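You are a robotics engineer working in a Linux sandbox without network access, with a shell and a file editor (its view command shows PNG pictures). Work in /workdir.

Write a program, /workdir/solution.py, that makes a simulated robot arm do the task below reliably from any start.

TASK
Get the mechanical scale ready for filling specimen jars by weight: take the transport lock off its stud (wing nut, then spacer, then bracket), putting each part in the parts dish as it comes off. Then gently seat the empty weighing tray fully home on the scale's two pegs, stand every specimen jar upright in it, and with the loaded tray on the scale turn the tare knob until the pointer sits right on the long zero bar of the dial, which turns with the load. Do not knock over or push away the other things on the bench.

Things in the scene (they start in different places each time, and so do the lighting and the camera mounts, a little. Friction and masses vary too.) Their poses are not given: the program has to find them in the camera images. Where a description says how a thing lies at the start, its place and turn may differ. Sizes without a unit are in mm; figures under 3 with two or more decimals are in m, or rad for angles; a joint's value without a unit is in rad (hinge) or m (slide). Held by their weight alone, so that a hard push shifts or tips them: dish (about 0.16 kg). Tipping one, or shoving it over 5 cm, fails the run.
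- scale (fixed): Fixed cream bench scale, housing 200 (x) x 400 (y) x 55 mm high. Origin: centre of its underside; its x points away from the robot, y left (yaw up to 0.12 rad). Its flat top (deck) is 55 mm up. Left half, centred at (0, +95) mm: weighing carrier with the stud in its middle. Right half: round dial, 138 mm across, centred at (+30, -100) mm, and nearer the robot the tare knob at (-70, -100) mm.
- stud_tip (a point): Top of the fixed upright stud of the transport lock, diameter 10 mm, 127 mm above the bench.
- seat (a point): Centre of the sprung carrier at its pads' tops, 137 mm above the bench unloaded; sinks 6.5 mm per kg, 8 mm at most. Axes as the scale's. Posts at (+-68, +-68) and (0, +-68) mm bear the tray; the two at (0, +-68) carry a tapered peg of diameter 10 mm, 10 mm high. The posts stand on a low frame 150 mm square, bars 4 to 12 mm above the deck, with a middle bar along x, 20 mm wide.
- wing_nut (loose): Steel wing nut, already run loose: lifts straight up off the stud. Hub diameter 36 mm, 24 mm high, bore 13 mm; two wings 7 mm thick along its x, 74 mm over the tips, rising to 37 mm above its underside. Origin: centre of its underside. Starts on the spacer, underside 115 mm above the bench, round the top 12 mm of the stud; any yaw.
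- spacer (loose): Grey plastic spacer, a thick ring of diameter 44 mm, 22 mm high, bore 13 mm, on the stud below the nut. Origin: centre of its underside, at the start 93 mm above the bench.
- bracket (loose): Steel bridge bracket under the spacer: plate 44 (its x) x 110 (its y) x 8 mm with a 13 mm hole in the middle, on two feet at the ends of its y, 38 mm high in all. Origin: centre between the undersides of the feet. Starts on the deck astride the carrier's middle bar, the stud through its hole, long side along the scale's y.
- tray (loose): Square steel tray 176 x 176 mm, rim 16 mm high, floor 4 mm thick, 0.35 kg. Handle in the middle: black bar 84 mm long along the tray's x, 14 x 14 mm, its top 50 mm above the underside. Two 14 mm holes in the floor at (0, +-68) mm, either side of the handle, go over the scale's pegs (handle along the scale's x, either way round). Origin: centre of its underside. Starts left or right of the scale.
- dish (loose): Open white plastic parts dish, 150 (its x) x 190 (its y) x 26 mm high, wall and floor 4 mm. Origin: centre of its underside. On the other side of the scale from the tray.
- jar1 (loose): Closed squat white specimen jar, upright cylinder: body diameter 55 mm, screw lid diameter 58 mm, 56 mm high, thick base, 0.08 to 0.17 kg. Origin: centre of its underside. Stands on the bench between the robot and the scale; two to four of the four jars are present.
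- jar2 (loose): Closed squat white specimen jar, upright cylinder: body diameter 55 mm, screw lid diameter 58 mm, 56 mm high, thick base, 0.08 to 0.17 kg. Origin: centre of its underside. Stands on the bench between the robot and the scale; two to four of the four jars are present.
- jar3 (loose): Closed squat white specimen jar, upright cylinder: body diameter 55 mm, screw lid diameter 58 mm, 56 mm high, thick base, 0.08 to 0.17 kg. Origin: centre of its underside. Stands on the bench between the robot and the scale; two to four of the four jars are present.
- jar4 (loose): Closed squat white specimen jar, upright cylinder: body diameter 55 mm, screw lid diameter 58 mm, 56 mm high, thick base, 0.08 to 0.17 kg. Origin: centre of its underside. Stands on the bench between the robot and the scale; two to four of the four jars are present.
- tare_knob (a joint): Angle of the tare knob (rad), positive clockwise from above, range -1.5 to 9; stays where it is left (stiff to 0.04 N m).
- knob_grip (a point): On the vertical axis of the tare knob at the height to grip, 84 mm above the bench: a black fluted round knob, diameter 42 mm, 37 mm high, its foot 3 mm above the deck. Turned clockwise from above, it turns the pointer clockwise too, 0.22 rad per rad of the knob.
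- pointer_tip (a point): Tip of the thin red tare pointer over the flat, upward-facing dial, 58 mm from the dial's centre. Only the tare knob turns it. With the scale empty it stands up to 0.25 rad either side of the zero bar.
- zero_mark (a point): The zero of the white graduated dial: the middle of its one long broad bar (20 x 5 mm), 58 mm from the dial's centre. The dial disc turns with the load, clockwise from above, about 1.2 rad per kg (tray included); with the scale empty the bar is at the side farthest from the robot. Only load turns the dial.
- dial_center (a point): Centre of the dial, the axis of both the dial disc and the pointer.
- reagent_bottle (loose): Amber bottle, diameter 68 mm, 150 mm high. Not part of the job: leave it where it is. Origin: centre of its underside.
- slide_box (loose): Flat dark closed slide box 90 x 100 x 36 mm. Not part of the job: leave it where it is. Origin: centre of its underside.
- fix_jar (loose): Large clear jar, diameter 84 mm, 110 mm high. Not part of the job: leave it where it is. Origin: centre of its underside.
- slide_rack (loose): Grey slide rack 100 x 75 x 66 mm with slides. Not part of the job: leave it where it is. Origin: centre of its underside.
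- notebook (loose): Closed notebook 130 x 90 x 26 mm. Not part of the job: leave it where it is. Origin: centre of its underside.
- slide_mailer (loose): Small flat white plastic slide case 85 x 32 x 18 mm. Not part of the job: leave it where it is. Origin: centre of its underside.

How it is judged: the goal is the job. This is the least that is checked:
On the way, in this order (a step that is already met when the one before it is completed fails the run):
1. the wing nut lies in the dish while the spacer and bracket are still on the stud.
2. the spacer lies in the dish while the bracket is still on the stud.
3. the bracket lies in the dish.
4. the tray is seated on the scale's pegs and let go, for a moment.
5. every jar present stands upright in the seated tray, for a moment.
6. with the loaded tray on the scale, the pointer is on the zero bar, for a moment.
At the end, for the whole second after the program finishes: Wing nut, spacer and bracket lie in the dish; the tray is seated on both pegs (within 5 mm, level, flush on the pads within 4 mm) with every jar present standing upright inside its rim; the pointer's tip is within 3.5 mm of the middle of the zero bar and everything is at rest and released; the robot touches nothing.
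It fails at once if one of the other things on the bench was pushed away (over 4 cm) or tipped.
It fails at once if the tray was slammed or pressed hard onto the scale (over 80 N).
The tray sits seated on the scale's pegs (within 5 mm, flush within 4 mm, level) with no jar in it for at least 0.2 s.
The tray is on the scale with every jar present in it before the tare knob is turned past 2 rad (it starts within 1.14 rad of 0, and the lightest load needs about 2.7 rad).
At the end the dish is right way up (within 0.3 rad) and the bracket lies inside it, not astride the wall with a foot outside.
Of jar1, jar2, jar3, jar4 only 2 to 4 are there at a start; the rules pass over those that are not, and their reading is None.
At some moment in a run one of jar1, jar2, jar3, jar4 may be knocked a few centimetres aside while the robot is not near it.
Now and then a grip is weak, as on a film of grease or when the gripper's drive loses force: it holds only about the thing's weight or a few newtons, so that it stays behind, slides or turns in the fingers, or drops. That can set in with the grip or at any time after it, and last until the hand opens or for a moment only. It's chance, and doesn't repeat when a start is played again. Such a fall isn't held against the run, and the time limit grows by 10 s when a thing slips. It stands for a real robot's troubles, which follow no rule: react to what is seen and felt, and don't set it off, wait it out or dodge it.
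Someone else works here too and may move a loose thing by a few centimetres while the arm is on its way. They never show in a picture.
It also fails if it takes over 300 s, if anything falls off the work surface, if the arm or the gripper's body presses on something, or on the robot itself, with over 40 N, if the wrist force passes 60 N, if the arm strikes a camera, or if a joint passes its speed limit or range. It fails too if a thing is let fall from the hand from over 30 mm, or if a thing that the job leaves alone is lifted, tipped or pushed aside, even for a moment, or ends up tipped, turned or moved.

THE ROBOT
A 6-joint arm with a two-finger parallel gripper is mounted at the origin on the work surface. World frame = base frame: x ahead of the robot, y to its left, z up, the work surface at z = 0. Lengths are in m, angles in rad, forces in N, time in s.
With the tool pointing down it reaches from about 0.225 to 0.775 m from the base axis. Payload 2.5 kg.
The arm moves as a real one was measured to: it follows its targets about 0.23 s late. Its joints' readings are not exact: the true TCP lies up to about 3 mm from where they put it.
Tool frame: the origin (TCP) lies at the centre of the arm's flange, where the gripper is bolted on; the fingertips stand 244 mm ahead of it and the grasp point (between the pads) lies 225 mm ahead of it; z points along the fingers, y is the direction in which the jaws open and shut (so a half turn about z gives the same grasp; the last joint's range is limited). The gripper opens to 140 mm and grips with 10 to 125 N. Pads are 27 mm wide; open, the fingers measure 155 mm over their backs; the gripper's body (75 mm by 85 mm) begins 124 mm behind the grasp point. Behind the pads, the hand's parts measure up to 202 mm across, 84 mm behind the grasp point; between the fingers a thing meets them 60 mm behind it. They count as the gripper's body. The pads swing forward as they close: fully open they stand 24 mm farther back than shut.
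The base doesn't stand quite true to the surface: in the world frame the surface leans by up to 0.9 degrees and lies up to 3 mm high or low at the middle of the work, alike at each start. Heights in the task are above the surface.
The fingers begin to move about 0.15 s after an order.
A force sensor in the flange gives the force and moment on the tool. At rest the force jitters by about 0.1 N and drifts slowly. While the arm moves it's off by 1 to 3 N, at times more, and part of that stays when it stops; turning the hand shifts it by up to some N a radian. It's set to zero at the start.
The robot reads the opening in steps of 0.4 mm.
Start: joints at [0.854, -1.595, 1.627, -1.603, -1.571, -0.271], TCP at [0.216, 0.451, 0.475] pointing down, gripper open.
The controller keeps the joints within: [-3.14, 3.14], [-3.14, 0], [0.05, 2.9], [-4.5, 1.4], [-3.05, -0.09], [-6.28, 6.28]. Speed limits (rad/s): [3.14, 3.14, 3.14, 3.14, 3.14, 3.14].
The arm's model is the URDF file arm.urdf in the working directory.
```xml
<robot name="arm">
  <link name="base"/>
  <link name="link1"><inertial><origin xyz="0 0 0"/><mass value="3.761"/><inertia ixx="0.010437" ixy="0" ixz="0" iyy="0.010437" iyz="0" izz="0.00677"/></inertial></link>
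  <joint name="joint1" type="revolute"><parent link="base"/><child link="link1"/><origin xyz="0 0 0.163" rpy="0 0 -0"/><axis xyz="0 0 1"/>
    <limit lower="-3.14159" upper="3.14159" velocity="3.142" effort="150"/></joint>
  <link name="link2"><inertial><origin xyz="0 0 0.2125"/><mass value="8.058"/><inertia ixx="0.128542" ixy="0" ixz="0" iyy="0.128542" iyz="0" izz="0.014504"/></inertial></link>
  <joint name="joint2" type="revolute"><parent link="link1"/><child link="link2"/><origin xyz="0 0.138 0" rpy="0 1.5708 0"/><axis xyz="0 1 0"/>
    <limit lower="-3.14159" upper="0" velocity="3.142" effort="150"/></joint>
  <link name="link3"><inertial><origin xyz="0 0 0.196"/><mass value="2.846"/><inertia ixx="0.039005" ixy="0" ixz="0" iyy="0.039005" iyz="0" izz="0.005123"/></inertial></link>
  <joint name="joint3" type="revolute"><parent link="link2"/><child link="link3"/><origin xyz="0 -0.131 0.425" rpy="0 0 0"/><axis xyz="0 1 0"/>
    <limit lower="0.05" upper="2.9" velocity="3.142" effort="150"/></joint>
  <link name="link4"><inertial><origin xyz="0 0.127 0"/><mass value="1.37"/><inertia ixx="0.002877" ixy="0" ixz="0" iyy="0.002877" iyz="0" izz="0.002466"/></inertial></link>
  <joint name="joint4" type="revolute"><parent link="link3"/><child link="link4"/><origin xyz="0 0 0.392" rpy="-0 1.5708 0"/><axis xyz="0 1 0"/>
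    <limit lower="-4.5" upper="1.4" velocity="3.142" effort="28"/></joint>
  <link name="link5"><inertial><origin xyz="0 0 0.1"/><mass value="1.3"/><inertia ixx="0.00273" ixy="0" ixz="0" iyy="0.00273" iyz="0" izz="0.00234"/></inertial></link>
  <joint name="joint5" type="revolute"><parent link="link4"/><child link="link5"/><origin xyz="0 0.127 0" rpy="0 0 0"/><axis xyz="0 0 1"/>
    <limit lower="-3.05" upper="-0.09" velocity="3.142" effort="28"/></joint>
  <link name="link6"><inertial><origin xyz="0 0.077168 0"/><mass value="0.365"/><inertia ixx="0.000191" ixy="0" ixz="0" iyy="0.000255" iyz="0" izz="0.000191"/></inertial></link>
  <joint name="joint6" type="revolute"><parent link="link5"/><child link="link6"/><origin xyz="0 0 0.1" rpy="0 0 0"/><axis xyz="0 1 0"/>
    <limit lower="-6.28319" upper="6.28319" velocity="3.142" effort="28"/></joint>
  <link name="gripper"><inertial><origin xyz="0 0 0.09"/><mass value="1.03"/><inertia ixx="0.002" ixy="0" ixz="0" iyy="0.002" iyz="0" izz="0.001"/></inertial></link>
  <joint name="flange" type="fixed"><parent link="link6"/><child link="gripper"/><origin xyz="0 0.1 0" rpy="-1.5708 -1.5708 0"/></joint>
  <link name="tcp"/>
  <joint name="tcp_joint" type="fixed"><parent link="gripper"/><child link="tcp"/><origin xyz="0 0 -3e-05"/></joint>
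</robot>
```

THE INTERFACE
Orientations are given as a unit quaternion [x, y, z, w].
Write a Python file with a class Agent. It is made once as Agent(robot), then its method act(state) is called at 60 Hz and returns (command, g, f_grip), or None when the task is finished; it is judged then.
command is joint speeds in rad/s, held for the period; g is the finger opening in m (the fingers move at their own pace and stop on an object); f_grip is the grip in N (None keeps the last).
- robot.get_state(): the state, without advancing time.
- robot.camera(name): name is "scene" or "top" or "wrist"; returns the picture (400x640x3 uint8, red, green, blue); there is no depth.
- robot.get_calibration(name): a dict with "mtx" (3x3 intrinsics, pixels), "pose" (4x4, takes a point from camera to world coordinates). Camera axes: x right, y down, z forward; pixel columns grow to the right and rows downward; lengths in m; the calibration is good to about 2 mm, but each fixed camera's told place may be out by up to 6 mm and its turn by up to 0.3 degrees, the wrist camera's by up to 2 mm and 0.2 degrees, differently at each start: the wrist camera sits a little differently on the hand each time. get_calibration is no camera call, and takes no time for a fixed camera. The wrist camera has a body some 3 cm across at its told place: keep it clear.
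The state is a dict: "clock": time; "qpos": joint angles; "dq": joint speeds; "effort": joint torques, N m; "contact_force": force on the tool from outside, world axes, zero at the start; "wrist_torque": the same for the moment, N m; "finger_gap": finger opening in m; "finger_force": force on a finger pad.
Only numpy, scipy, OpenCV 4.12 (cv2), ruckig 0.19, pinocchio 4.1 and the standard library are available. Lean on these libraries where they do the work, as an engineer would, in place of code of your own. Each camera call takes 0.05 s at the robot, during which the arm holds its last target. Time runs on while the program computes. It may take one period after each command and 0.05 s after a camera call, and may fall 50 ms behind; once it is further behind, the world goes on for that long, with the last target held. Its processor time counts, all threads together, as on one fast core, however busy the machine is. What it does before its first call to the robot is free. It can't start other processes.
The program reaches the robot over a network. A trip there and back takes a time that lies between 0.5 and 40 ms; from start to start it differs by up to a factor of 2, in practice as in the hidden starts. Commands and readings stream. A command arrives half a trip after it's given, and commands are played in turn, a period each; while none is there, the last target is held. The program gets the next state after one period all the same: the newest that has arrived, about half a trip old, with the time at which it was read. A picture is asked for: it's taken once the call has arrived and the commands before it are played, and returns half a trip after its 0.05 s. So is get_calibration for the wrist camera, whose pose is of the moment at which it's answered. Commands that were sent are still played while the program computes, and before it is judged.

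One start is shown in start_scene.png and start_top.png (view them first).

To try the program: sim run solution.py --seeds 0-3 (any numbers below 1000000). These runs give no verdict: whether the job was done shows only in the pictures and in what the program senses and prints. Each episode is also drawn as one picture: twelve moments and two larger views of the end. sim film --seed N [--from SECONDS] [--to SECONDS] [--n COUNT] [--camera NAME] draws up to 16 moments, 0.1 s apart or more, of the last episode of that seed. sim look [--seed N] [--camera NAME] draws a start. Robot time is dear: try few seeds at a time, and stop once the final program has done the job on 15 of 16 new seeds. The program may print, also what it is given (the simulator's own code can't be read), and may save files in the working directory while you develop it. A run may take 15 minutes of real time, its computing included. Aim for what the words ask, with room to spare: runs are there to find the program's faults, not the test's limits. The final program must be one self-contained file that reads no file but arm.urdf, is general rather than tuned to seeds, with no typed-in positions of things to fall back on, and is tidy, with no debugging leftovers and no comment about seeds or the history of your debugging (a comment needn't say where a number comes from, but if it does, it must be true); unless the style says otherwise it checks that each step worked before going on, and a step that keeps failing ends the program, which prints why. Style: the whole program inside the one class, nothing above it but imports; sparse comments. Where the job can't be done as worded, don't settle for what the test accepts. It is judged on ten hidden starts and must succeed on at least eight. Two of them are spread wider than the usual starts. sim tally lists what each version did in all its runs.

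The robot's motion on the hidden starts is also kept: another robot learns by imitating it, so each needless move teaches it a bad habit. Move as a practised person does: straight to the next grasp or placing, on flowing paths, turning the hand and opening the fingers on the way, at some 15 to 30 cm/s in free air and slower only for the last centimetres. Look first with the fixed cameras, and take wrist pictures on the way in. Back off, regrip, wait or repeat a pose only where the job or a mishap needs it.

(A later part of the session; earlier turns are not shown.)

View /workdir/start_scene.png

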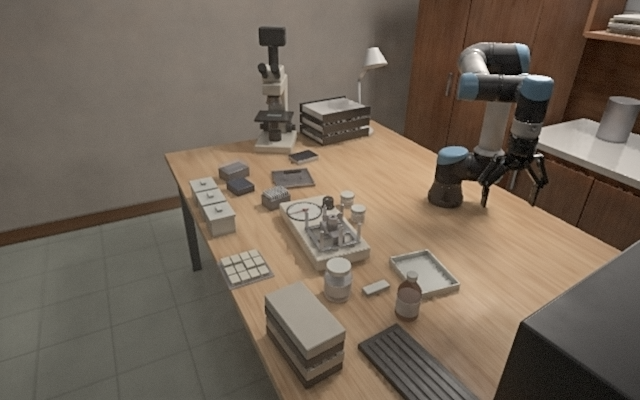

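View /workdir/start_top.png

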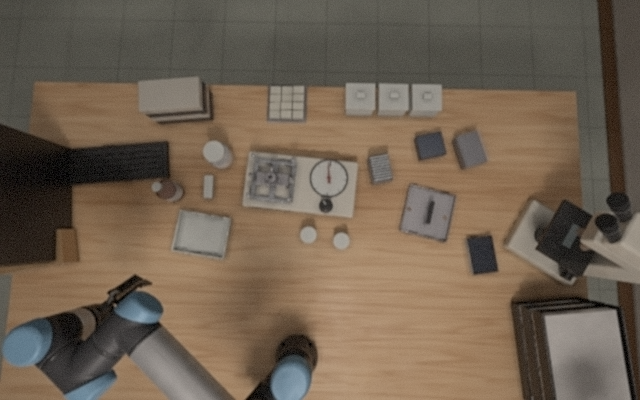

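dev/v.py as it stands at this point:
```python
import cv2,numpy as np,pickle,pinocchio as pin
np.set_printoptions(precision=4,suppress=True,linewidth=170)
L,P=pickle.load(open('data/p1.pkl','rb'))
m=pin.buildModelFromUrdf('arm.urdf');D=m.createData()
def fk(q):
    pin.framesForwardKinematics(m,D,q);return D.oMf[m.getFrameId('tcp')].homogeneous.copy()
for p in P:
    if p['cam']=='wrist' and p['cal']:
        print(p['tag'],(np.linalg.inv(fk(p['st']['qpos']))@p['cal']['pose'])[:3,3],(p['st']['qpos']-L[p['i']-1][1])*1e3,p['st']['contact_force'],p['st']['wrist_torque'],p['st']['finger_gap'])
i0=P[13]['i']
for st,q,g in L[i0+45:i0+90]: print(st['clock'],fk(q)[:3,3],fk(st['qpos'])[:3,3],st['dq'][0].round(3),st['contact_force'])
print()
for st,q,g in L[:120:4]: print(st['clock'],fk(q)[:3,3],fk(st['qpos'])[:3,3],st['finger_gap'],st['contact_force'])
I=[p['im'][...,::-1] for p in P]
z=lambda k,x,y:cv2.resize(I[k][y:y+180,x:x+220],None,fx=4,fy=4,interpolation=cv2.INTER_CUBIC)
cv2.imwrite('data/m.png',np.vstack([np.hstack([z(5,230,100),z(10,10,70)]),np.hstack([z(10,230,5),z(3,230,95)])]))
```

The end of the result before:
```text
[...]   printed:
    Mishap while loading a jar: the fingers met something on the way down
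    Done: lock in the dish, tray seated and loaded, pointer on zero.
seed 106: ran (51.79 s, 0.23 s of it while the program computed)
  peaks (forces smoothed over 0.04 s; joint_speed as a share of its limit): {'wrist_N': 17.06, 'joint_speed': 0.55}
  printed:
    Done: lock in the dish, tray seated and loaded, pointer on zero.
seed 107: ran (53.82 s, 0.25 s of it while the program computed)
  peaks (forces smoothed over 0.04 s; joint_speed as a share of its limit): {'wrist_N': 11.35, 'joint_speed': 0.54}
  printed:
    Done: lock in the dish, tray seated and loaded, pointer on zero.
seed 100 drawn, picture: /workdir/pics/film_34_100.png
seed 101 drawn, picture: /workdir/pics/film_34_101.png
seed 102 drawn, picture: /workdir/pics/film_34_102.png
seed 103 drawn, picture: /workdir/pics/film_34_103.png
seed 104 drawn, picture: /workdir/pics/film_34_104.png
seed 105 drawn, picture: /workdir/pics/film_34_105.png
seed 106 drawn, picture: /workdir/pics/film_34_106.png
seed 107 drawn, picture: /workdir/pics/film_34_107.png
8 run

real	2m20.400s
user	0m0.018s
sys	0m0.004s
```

```bash
cd /workdir; sim film --seed 105 --from 32 --to 50 --n 16 --camera wrist; cat > dev/ends.py <<'E'
import sys,cv2,numpy as np,glob,os
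out=[]
for s in range(int(sys.argv[1]),int(sys.argv[2])+1):
    im=cv2.imread(max(glob.glob(f'pics/film_*_{s}.png'),key=os.path.getmtime))
    o=np.hstack([cv2.resize(im[675:,:600],(400,300)),cv2.resize(im[790:990,690:1090],(600,300),interpolation=2)]);cv2.putText(o,str(s),(410,290),0,.7,(255,255,255),2);out.append(o)
cv2.imwrite('data/m.png',np.vstack([np.hstack(out[i:i+2]) for i in range(0,len(out),2)]))
E
python3 dev/ends.py 100 107; ls -t pics | head -1
```

View /workdir/data/m.png

View /workdir/pics/part_2_105.png

```text
picture: /workdir/pics/part_2_105.png
part_2_105.png
```

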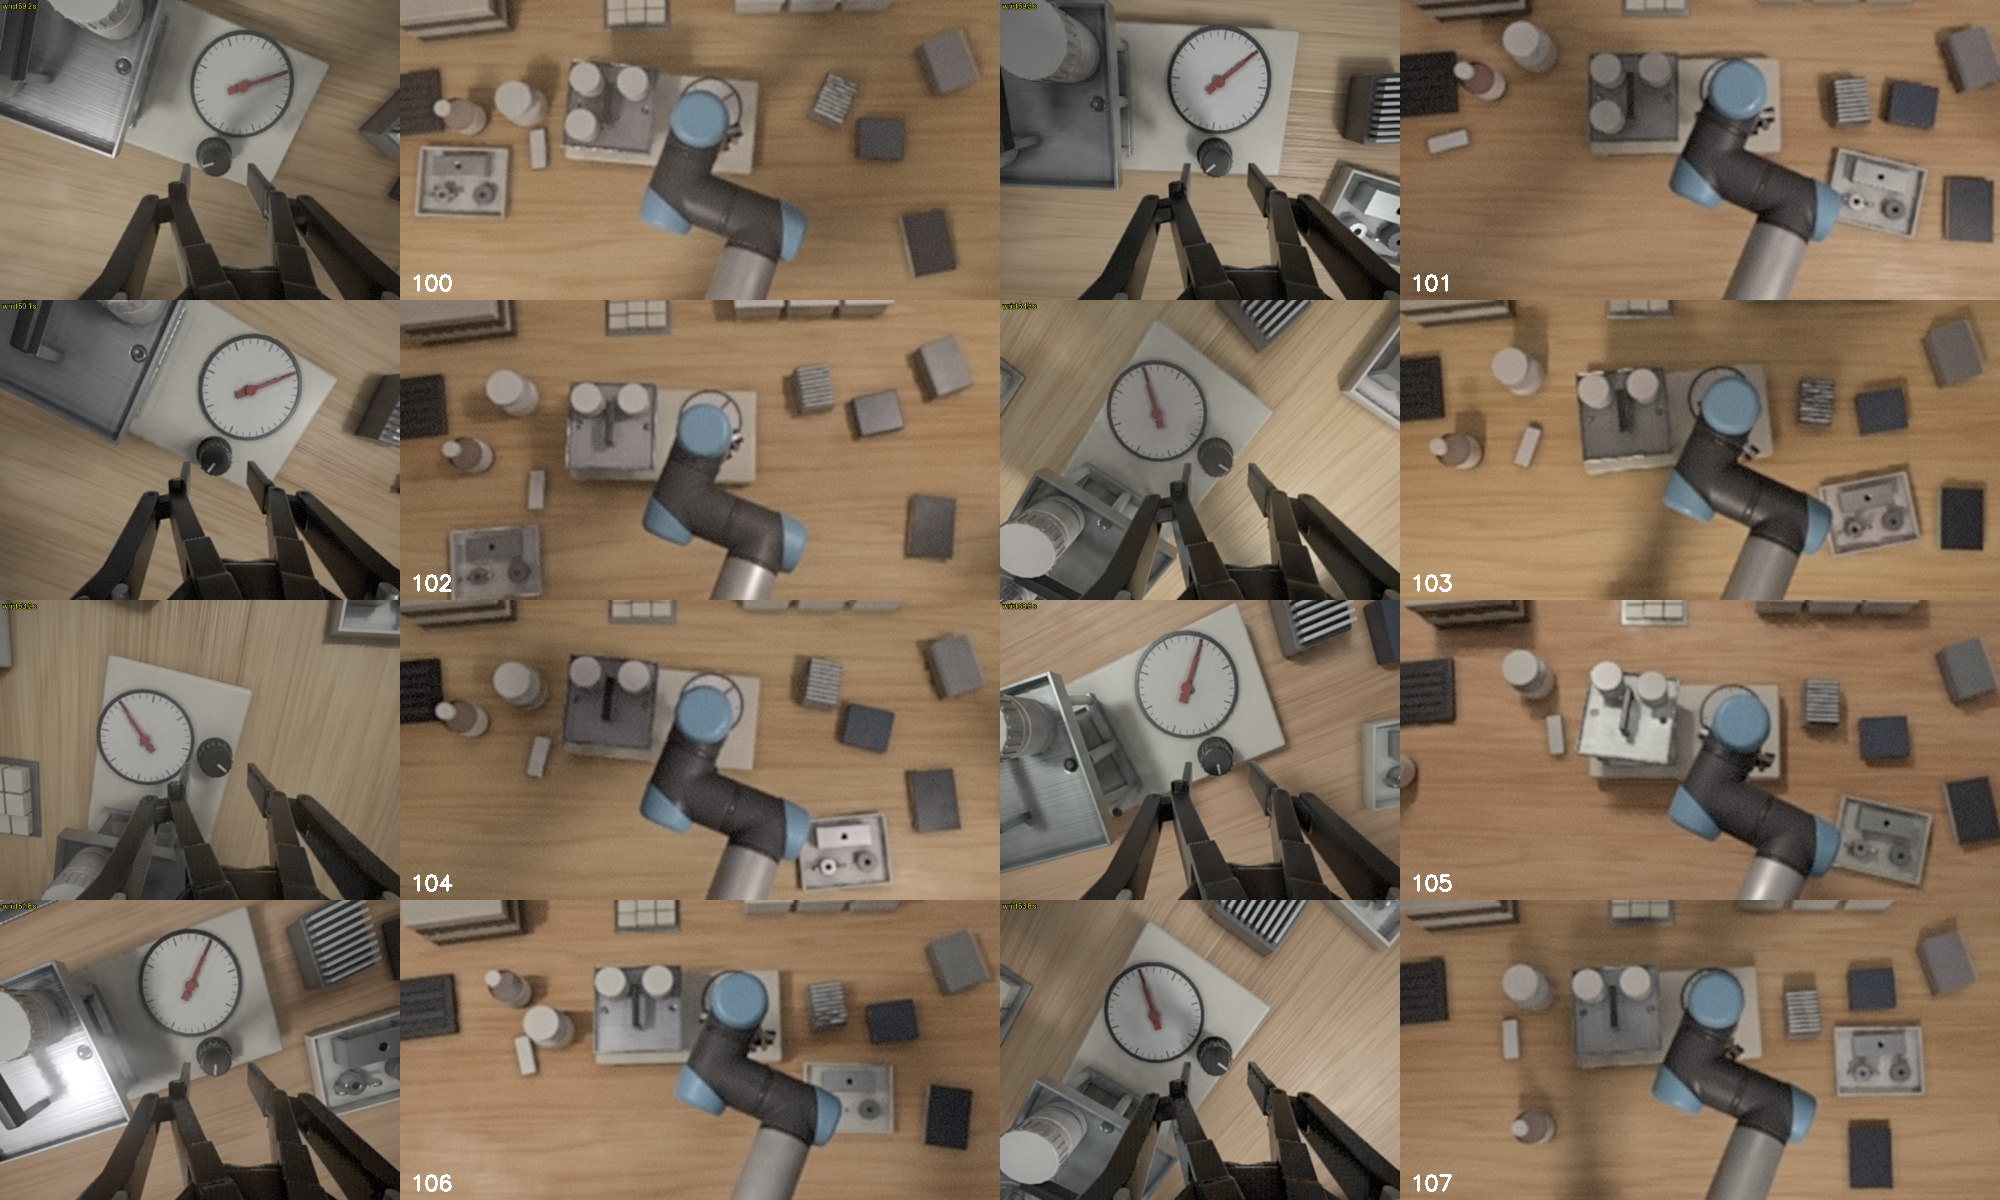

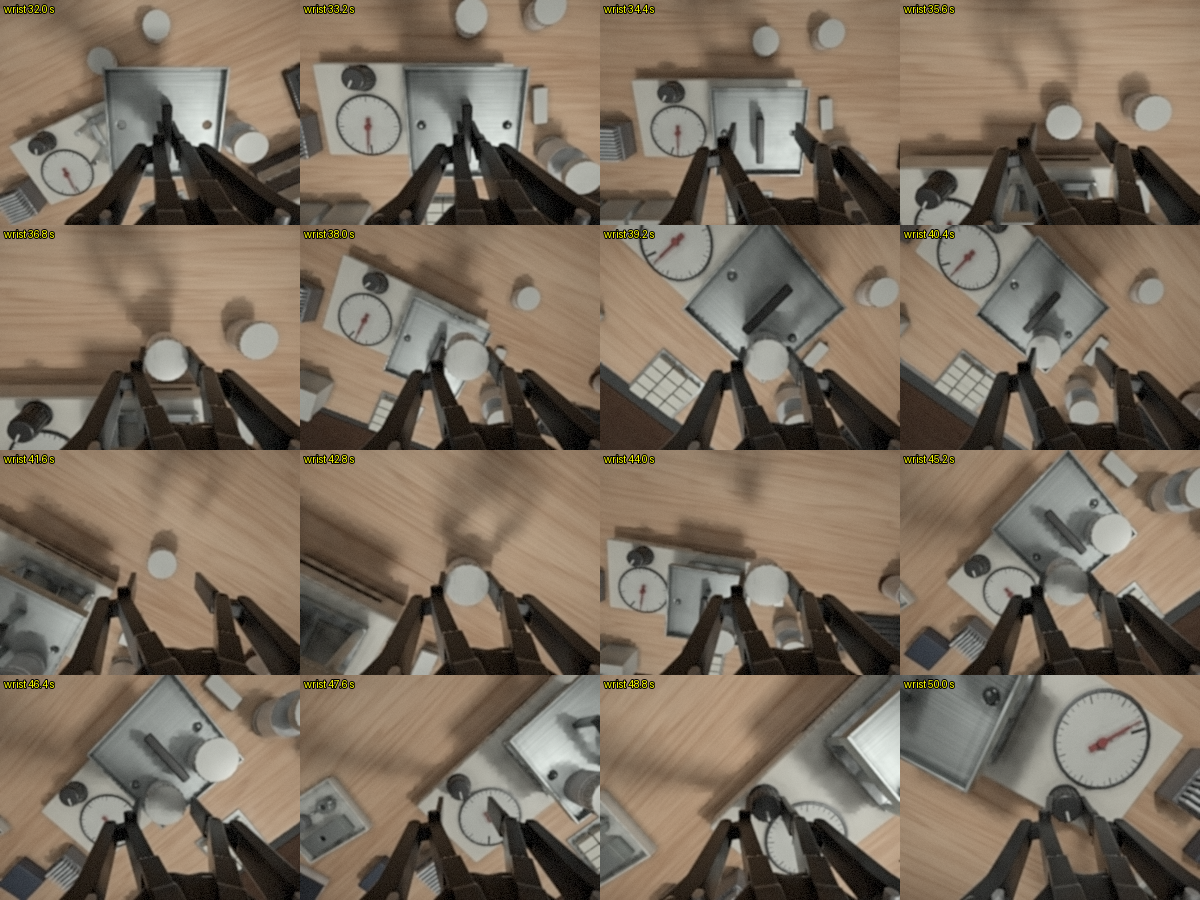

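```bash
cd /workdir && sed -n 1,420p solution.py
```

```bash
cd /workdir && sed -n 420,790p solution.py
```

```bash
cd /workdir && sed -n 790,1200p solution.py
```

```text
from collections import deque
from types import SimpleNamespace

import cv2
import numpy as np
import pinocchio as pin
import ruckig
from scipy.interpolate import CubicHermiteSpline
from scipy.optimize import least_squares, linear_sum_assignment
from scipy.spatial.distance import cdist


class Agent:
    """Unlocks the scale, seats and loads the tray, then tares it.

    Poses are (x, y, z, yaw, pitch, roll) in the bench's frame; the hand's is that of
    its shut fingertips. The job is a generator that yields once a period.
    """

    class Mishap(Exception):
        """A step went wrong and may be tried again."""

    class Lost(Mishap):
        """The thing carried has left the fingers."""

    class GiveUp(Exception):
        """The job cannot be finished."""

    DT = 1 / 60
    TIP = 0.244
    BENCH = (-0.0135, -0.0056, -0.004)  # its roll, pitch and height at the base, measured by sight and touch
    LEAD = 0.10  # commands run this far ahead to offset the arm's lag
    SPEED, CLIMB, SPIN = 0.28, 0.22, 1.7
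    TRIES = 6
    WORK_AREA = ((0.48, 0.0), (0.3, 0.62))  # middle and half sizes

    DECK, STUD_TOP, SEAT, DIAL_FACE = 0.055, 0.127, 0.137, 0.058
    STUD, DIAL, KNOB = (0.0, 0.095), (0.03, -0.1), (-0.07, -0.1)
    JAR_R, JAR_H, TRAY_R = 0.029, 0.056, 0.125
    # base: underside when on the stud; bore, hang: from the underside up to its hole and to the fingertips;
    # area: as seen from above; spot: its place in the dish
    LOCK = (
        SimpleNamespace(name="wing nut", base=0.115, height=0.037, width=0.036, radius=0.037, area=0.002,
                        bore=0.0, hang=0.004, opening=0.086, spot=(-0.027, 0.040)),
        SimpleNamespace(name="spacer", base=0.093, height=0.022, width=0.044, radius=0.022, area=0.0015,
                        bore=0.0, hang=0.004, opening=0.064, spot=(-0.025, -0.047)),
        SimpleNamespace(name="bracket", base=0.055, height=0.038, width=0.044, radius=0.060, area=0.0045,
                        bore=0.03, hang=0.022, opening=0.064, spot=(0.034, 0.0)),
    )

    def __init__(self, robot):
        cv2.setNumThreads(1)
        self.robot = robot
        self.model = pin.buildModelFromUrdf("arm.urdf")
        self.data = self.model.createData()
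        self.tcp = self.model.getFrameId("tcp")
        self.bench = pin.SE3(pin.rpy.rpyToMatrix(*self.BENCH[:2], 0.0), np.array([0, 0, self.BENCH[2]]))

        self.state = robot.get_state()
        self.q = np.array(self.state["qpos"])
        flange = self.flange(self.q)
        yaw = np.arctan2(flange[1, 0], flange[0, 0])
        self.pose = np.r_[flange[:3, 3] + self.TIP * flange[:3, 2], yaw, 0.0, 0.0]
        self.home, self.goal = self.pose.copy(), self.pose.copy()
        self.vel, self.acc = np.zeros(6), np.zeros(6)
        self.vmax = np.array([self.SPEED, self.SPEED, self.CLIMB, self.SPIN, 0.8, 0.8])
        self.planners = [(axes, ruckig.Ruckig(len(axes), self.DT), ruckig.InputParameter(len(axes)),
                          ruckig.OutputParameter(len(axes))) for axes in ([0, 1, 3, 4, 5], [2])]
        self.opening, self.grip, self.load = self.state["finger_gap"], 20.0, None
        self.next_opening, self.last_held = self.opening, None
        self.forces, self.gaps = deque(maxlen=20), deque(maxlen=40)

        self.calibration = {name: robot.get_calibration(name) for name in ("top", "wrist")}
        self.mount = np.linalg.inv(self.bench.homogeneous @ flange) @ self.calibration["wrist"]["pose"]
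        self.top_pose = self.bench.inverse().homogeneous @ self.calibration["top"]["pose"]
        self.scale = self.tray = self.dish = self.clutter = None
        self.first_view = self.first_dish = self.first_tray = self.deck_tint = None
        self.jars, self.filled, self.stowed, self.on_stud = [], [], [], list(self.LOCK)
        self.jar_count, self.pointer, self.bar = 0, 0.0, None
        self.job = self.work()

    def act(self, state):
        self.state = state
        self.forces.append(state["contact_force"])
        self.gaps.append((state["finger_gap"], self.opening))
        slipping = self.watch_grip()
        try:
            if self.load and state["finger_gap"] < 0.003:
                self.load = None
                self.job.throw(self.Lost("it slipped out of the fingers"))
            elif slipping:
                # Do not come down on what has fallen.
                self.goal[2] = max(self.goal[2], self.hand()[2])
            else:
                next(self.job)
        except StopIteration:
            return None
        except self.GiveUp as why:
            print(f"Stopped: {why}")
            return None
        self.advance()
        q = self.joints(self.pose + self.LEAD * self.vel)
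        speeds = (q - self.q) / self.DT
        speeds /= max(1.0, np.abs(speeds).max() / 2.5)
        self.q = self.q + speeds * self.DT
        return speeds, self.opening, self.grip

    def watch_grip(self):
        """Note where the load was last held and whether the grip weakened; True while closing on air."""
        gap, force = self.state["finger_gap"], self.state["finger_force"]
        if not self.load or gap < 0.003:
            return False
        self.load.unsure |= force < 0.5 * self.grip
        if gap < min(self.load.width - 0.002, self.gaps[-4][0]) and force < 1.0:
            return True
        self.last_held = np.r_[self.hand() - [0, 0, self.load.hang], self.pose[3], 0.0, 0.0]
        return False

    # The job

    def work(self):
        self.survey()
        self.calibrate_wrist()
        for part in self.LOCK:
            yield from self.attempt(f"moving the {part.name} to the dish", self.stow, part)
            self.stowed.append(part)
        yield from self.attempt("seating the tray", self.seat_tray)
        for _ in range(2 * self.jar_count):
            yield from self.attempt("loading a jar", self.load_jar)
            if len(self.filled) < self.jar_count:
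                continue
            yield from self.attempt("taring", self.tare)
            self.goal[2], self.vmax[2] = self.headroom(self.pose) + 0.03, self.CLIMB
            yield from self.arrive()
            if len(self.jars_in_tray(self.picture("top"))) < self.jar_count:
                self.recount_jars((yield from self.overview()))
            if len(self.filled) >= self.jar_count:
                print("Done: lock in the dish, tray seated and loaded, pointer on zero.")
                return
            self.bar = None
        raise self.GiveUp("the jars do not stay upright in the tray")

    def attempt(self, what, step, *args):
        """Run a step until it works, telling it of the mishap that ended its last try."""
        mishap = None
        for _ in range(self.TRIES):
            try:
                return (yield from step(*args, mishap))
            except self.Mishap as why:
                print(f"Mishap while {what}: {why}")
                mishap, self.goal = why, self.pose + 0.2 * self.vel
        yield from self.arrive()
        raise self.GiveUp(f"{what} failed {self.TRIES} times")

    def fell_at(self, mishap, place, radius, height):
        return (isinstance(mishap, self.Lost) and self.apart(self.last_held, place) < radius
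                and self.last_held[2] < place[2] + height)

    def stow(self, part, mishap):
        if self.fell_at(mishap, self.at(self.dish, part.spot, 0.0, 0.0), 0.005, 0.03):
            return
        stud = self.at(self.scale, self.STUD, self.STUD_TOP, 0.0)
        if self.fell_at(mishap, stud, 0.003, 0.02):
            self.on_stud.insert(0, part)
        elif self.load:
            yield from self.overview()
        elif part not in self.on_stud:
            view = yield from self.overview()
            self.see_tray(view)
            blob = self.find_stray(view, min(part.height, part.width), part.area)
            if blob is None and self.apart(self.last_held, stud) < 0.05:
                self.on_stud.insert(0, part)
            elif blob is None:
                raise self.GiveUp(f"the {part.name} is not to be found within reach")
            elif self.in_place(part, blob):
                return
            else:
                yield from self.retrieve(part, blob)
        if part in self.on_stud:
            yield from self.take_off_stud(part)
        turn = self.nearest_turn(self.dish[3] + np.pi / 2) - self.dish[3]
        yield from self.reach(lambda: self.at(self.dish, part.spot, 0.0035 + self.load.hang, self.dish[3] + turn),
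                              lambda: self.see_dish(self.picture("wrist")))
        turned = abs(self.state["finger_gap"] - self.load.width) > 0.004
        yield from self.release(0.010)
        if turned or self.hand()[2] > self.dish[2] + part.height + 0.008:
            raise self.Mishap("it was not set down squarely")

    def take_off_stud(self, part):
        is_nut = part is self.LOCK[0]
        yaw = self.pose[3] if is_nut else self.nearest_turn(self.scale[3] + np.pi / 2)
        before = self.scale

        def look():
            nonlocal yaw
            view = self.picture("wrist")
            found = self.see_scale(view)
            if found:
                yaw = self.nearest_turn(self.wing_yaw(view), yaw)
            return found

        yield from self.reach(lambda: self.at(self.scale, self.STUD, part.base + part.hang, yaw),
                              look if is_nut else None, part.opening)
        self.shift_top_view(self.scale[:2] - before[:2])
        gap = yield from self.close(12.0, lambda: self.see_scale(self.picture("wrist"), 0.7 if is_nut else 0.35))
        if gap < 0.015:  # only the bare stud
            self.on_stud.remove(part)
            self.last_held = self.pose.copy()
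        yield from self.hold(abs(gap - part.width) < 0.006, part.hang, part.radius)
        self.on_stud.remove(part)
        yield from self.rise(self.pose[2] + self.STUD_TOP - part.base - part.bore, 0.12)

    def in_place(self, part, blob):
        near_spot = self.apart(self.local(self.dish, blob.mean(axis=0)), part.spot) < 0.02
        return self.within(self.dish, blob, 0.075, 0.095).mean() > 0.97 and (near_spot or part is self.LOCK[2])

    def retrieve(self, part, blob):
        middle = blob.mean(axis=0)
        place = np.r_[middle[:2], self.support(middle) + 0.005, 0.0, 0.0, 0.0]
        place[3], opening = self.roomy_grasp(place, self.pose[3], (0.03, 0.02, 0.01), shape=blob)
        yield from self.reach(lambda: place, opening=opening, feel=0.016)
        gap = yield from self.close(20.0)
        yield from self.hold(gap > 0.004, self.pose[2] - place[2] + 0.005, part.radius)
        self.load.unsure = True

    def seat_tray(self, mishap):
        seat = self.at(self.scale, self.STUD, self.SEAT - 0.0023, self.scale[3])
        hang = 0.022
        if self.fell_at(mishap, seat, 0.05, 0.1):
            yield from self.wait(0.3)
            if self.tray_is_home(seat, False):
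                return
        elif self.fell_at(mishap, self.tray, 0.02, 0.15):
            self.tray[:2] = self.last_held[:2]
        elif mishap and self.apart(self.tray, seat) > 0.05:
            view = yield from self.overview()
            if isinstance(mishap, self.Lost):
                self.tray = self.last_held * [1, 1, 0, 1, 1, 1]
                self.tray[2] = self.support(self.tray[:3]) - 0.004
            self.see_tray(view, span=0.14)
        yaw = self.nearest_turn(self.tray[3])

        def handle():
            grip = self.at(self.tray, (0, 0), hang, self.nearest_turn(self.tray[3], yaw))
            grip[4:] = np.clip(self.tray[4:], -0.5, 0.5) * np.cos(grip[3] - self.tray[3])
            return grip

        def look():
            return self.see_tray(self.picture("wrist"), askew=bool(mishap))

        yield from self.reach(handle, look, 0.05)
        gap = yield from self.close(50.0, look if self.tray[2] < 0.01 else None)
        yield from self.hold(abs(gap - 0.014) < 0.006, hang, self.TRAY_R)
        yaw = self.nearest_turn(seat[3])
        off_middle = np.clip(self.local(self.pose, self.tray[:3])[0], -0.003, 0.003) * np.cos(yaw - seat[3])
        yield from self.reach(lambda: self.at(seat, (-off_middle, 0), hang, yaw), creep=0.006)
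        felt_home = self.pose[2] < seat[2] + hang + 0.004 and not self.load.unsure
        yield from self.release(0.03)
        if not self.tray_is_home(seat, felt_home):
            raise self.Mishap("it is not fully home on the pegs")

    def load_jar(self, mishap):
        hang, spot = 0.028, self.free_spot()
        if self.fell_at(mishap, self.at(self.tray, spot, 0.0, 0.0), 0.01, 0.04):
            yield from self.reach(lambda: self.at(self.tray, spot, 0.09, self.goal[3]), opening=0.08)
            if self.jar_stands(spot):
                self.filled.append(spot)
                return
        if isinstance(mishap, self.Lost) and self.last_held[2] < 0.05:
            self.jars.append(self.last_held * [1, 1, 0, 0, 0, 0])
        elif mishap or len(self.jars) + len(self.filled) < self.jar_count:
            view = yield from self.overview()
            self.recount_jars(view)
            if len(self.filled) >= self.jar_count:
                return
            if len(self.jars) + len(self.filled) < self.jar_count:
                yield from self.right_jar(view)

        # Nearest first, but a jar left on the scale goes before those on the bench.
        index = int(np.argmin([self.apart(jar, self.pose) - (jar[2] > 0.02) for jar in self.jars]))
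        moves_left = 2 * (self.jar_count - len(self.filled))
        yaw = self.winding_yaw(moves_left + 1)

        def aim():
            nonlocal yaw
            jar = self.jars[index]
            yaw, self.next_opening = self.roomy_grasp(self.at(jar, (0, 0), hang, 0.0), yaw, (0.024, 0.010), jar)
            return self.at(jar, (0, 0), hang, yaw)

        yield from self.reach(aim, lambda: self.see_jars(self.picture("wrist"), index))
        gap = yield from self.close(20.0, lambda: self.filled and self.see_loaded(self.picture("top")))
        yield from self.hold(0.052 < gap < 0.061, hang, self.JAR_R)
        del self.jars[index]
        if gap < 0.055:  # the body, which is narrower than the lid
            yield from self.tip_over()
            raise self.Mishap("it stood on its lid and now lies on its side")

        spot = self.free_spot()
        place = self.at(self.tray, spot, 0.003 + hang - 0.0008 * len(self.filled), 0.0)
        place[3], _ = self.roomy_grasp(place, self.winding_yaw(moves_left), (0.012,))
        yield from self.reach(lambda: place)
        yield from self.release(0.013)
        if not self.jar_stands(spot):
            raise self.Mishap("it does not stand in the tray")
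        self.filled.append(spot)

    def free_spot(self):
        """A corner of the tray with room, farther out if a knocked jar crowds it."""
        spots = [(x, y) for x in (0.045, -0.045, 0.052, -0.052) for y in (0.046, -0.046)]
        return max(spots, key=lambda spot: min([0.08] + [self.apart(spot, taken) for taken in self.filled]))

    def right_jar(self, view):
        """Pick up a jar that lies on its side and stand it on a free patch of the bench."""
        blob = self.find_stray(view, self.JAR_H, 2 * self.JAR_R * self.JAR_H)
        if blob is None:
            raise self.Mishap("a jar is not to be found within reach")
        jar = np.r_[blob.mean(axis=0), self.pose[3], 0.0, 0.0]
        jar[2] = self.support(jar[:3]) + 0.028
        yield from self.reach(lambda: self.at(jar, (0, 0), 0.075, jar[3]), opening=0.085)
        jar = self.lying_jar(self.picture("wrist"), jar)
        yaw = self.nearest_turn(jar[3], np.clip(self.pose[3], -1.5, 1.5), 2 * np.pi)
        yield from self.reach(lambda: self.at(jar, (0, 0), -0.014, yaw), over=jar[2] + 0.04)
        gap = yield from self.close(30.0)
        yield from self.hold(0.05 < gap < 0.064, 0.02, 0.04)
        place = yield from self.tip_over()
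        self.jars.append(place)
        yield from self.reach(lambda: self.at(place, (0, 0), 0.13, self.goal[3]))

    def tip_over(self):
        """Set the jar in hand down a quarter turn over, with the hand nearly flat and square to the arm."""
        bearings = np.linspace(-0.9, 0.3, 13)
        places = [np.r_[0.355 * np.cos(bearing), 0.355 * np.sin(bearing), 0.031, bearing - 1.05, -1.25, 0.0]
                  for bearing in bearings]
        obstacles = self.obstacles()[:, :2]

        def room(place):
            hand = place[:2] - np.outer(np.linspace(0, 0.2, 9), [np.cos(place[3]), np.sin(place[3])])
            return cdist(hand, obstacles).min()

        place = max(places, key=room)
        place[3] = self.nearest_turn(place[3], np.clip(self.pose[3], -1.5, 1.5), 2 * np.pi)
        yield from self.reach(lambda: self.at(place * [1, 1, 0, 0, 0, 0], (0, 0), 0.12, place[3]))
        yield from self.reach(lambda: place, over=0.1)
        yield from self.release(0.04)
        yield from self.rise(0.09, self.CLIMB)
        return place * [1, 1, 0, 0, 0, 0]

    def tare(self, mishap):
        yaw = self.pose[3]

        def aim():
            nonlocal yaw
            yaw = self.knob_yaw(yaw)
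            return self.at(self.scale, self.KNOB, 0.072, yaw)

        def look():
            view = self.picture("wrist")
            self.see_scale(view, trust=0.6)
            self.read_dial(view)
            return True

        yield from self.reach(aim, look, 0.062)
        gap = yield from self.close(12.0)
        yield from self.hold(abs(gap - 0.042) < 0.006, 0.0, 0.0)
        end = self.pose[3] - self.owed()
        lowest, highest = np.clip([end - 1.0, end + 1.0], self.q[0] - 6.2, self.q[0] + 6.2)
        self.goal[3] = np.clip(end, lowest, highest)

        def correct():
            view = self.picture("wrist")
            if seen := self.read_dial(view):
                self.goal[3] = np.clip(view.yaw - self.owed(), lowest, highest)
            return seen

        for still_to_turn in (0.8, 0.3):
            while abs(self.goal[3] - self.pose[3]) > still_to_turn:
                yield
            if correct():
                break
        for _ in range(3):
            yield from self.arrive()
            if not correct() or abs(self.owed()) < 0.06:
                break
        self.goal[3] = self.pose[3]
        self.pointer -= 0.22 * self.owed()
        yield from self.release(0.02)
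        if not self.read_dial(self.picture("wrist")) or abs(self.owed()) > 0.12:
            raise self.Mishap("the pointer is not seen on the zero bar")

    def owed(self):
        """Clockwise turn of the knob still needed; until the bar is seen, that for jars of middling weight."""
        bar = -1.2 * (0.35 + 0.125 * self.jar_count) if self.bar is None else self.bar
        return (self.pointer - bar) / 0.22

    def knob_yaw(self, near):
        """Nearest grip on the knob from which one sweep ends with the camera facing the dial."""
        base = self.joints(self.at(self.scale, self.KNOB, 0.1, self.pose[3]))[0]
        facing = np.arange(-1.1, 0.46, 0.05) if self.bar is None else np.arange(-1.5, 0.71, 0.05)
        ends = self.scale[3] + np.add.outer(2 * np.pi * np.arange(-1, 2), facing).ravel()
        starts = ends[np.abs(ends - base) < 5.6] + self.owed()
        overwound = np.abs(starts - base) > 6.1
        return np.clip(starts[np.argmin(np.abs(starts - near) + 20 * overwound)], base - 6.1, base + 6.1)

    def winding_yaw(self, moves):
        """Spread winding the wrist up for the knob over the moves that are left."""
        return self.pose[3] + (self.knob_yaw(self.pose[3]) - self.pose[3]) / moves

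    # Moves

    def reach(self, aim, look=None, opening=None, over=0.0, creep=0.0, feel=0.0):
        """Arc over whatever is in the way and come down on aim(), which look() refines en route."""
        self.next_opening = opening or self.opening
        target = aim()
        self.vmax[2] = self.CLIMB
        cruise = self.goal[2] = max(self.headroom(target) + 0.02, self.pose[2], target[2])
        while self.pose[2] < self.headroom(target, slope=0.6):
            self.goal[2] = max(cruise, self.headroom(target) + 0.005)
            yield
        looks, misses = (2 if look else 0), 0
        while True:
```

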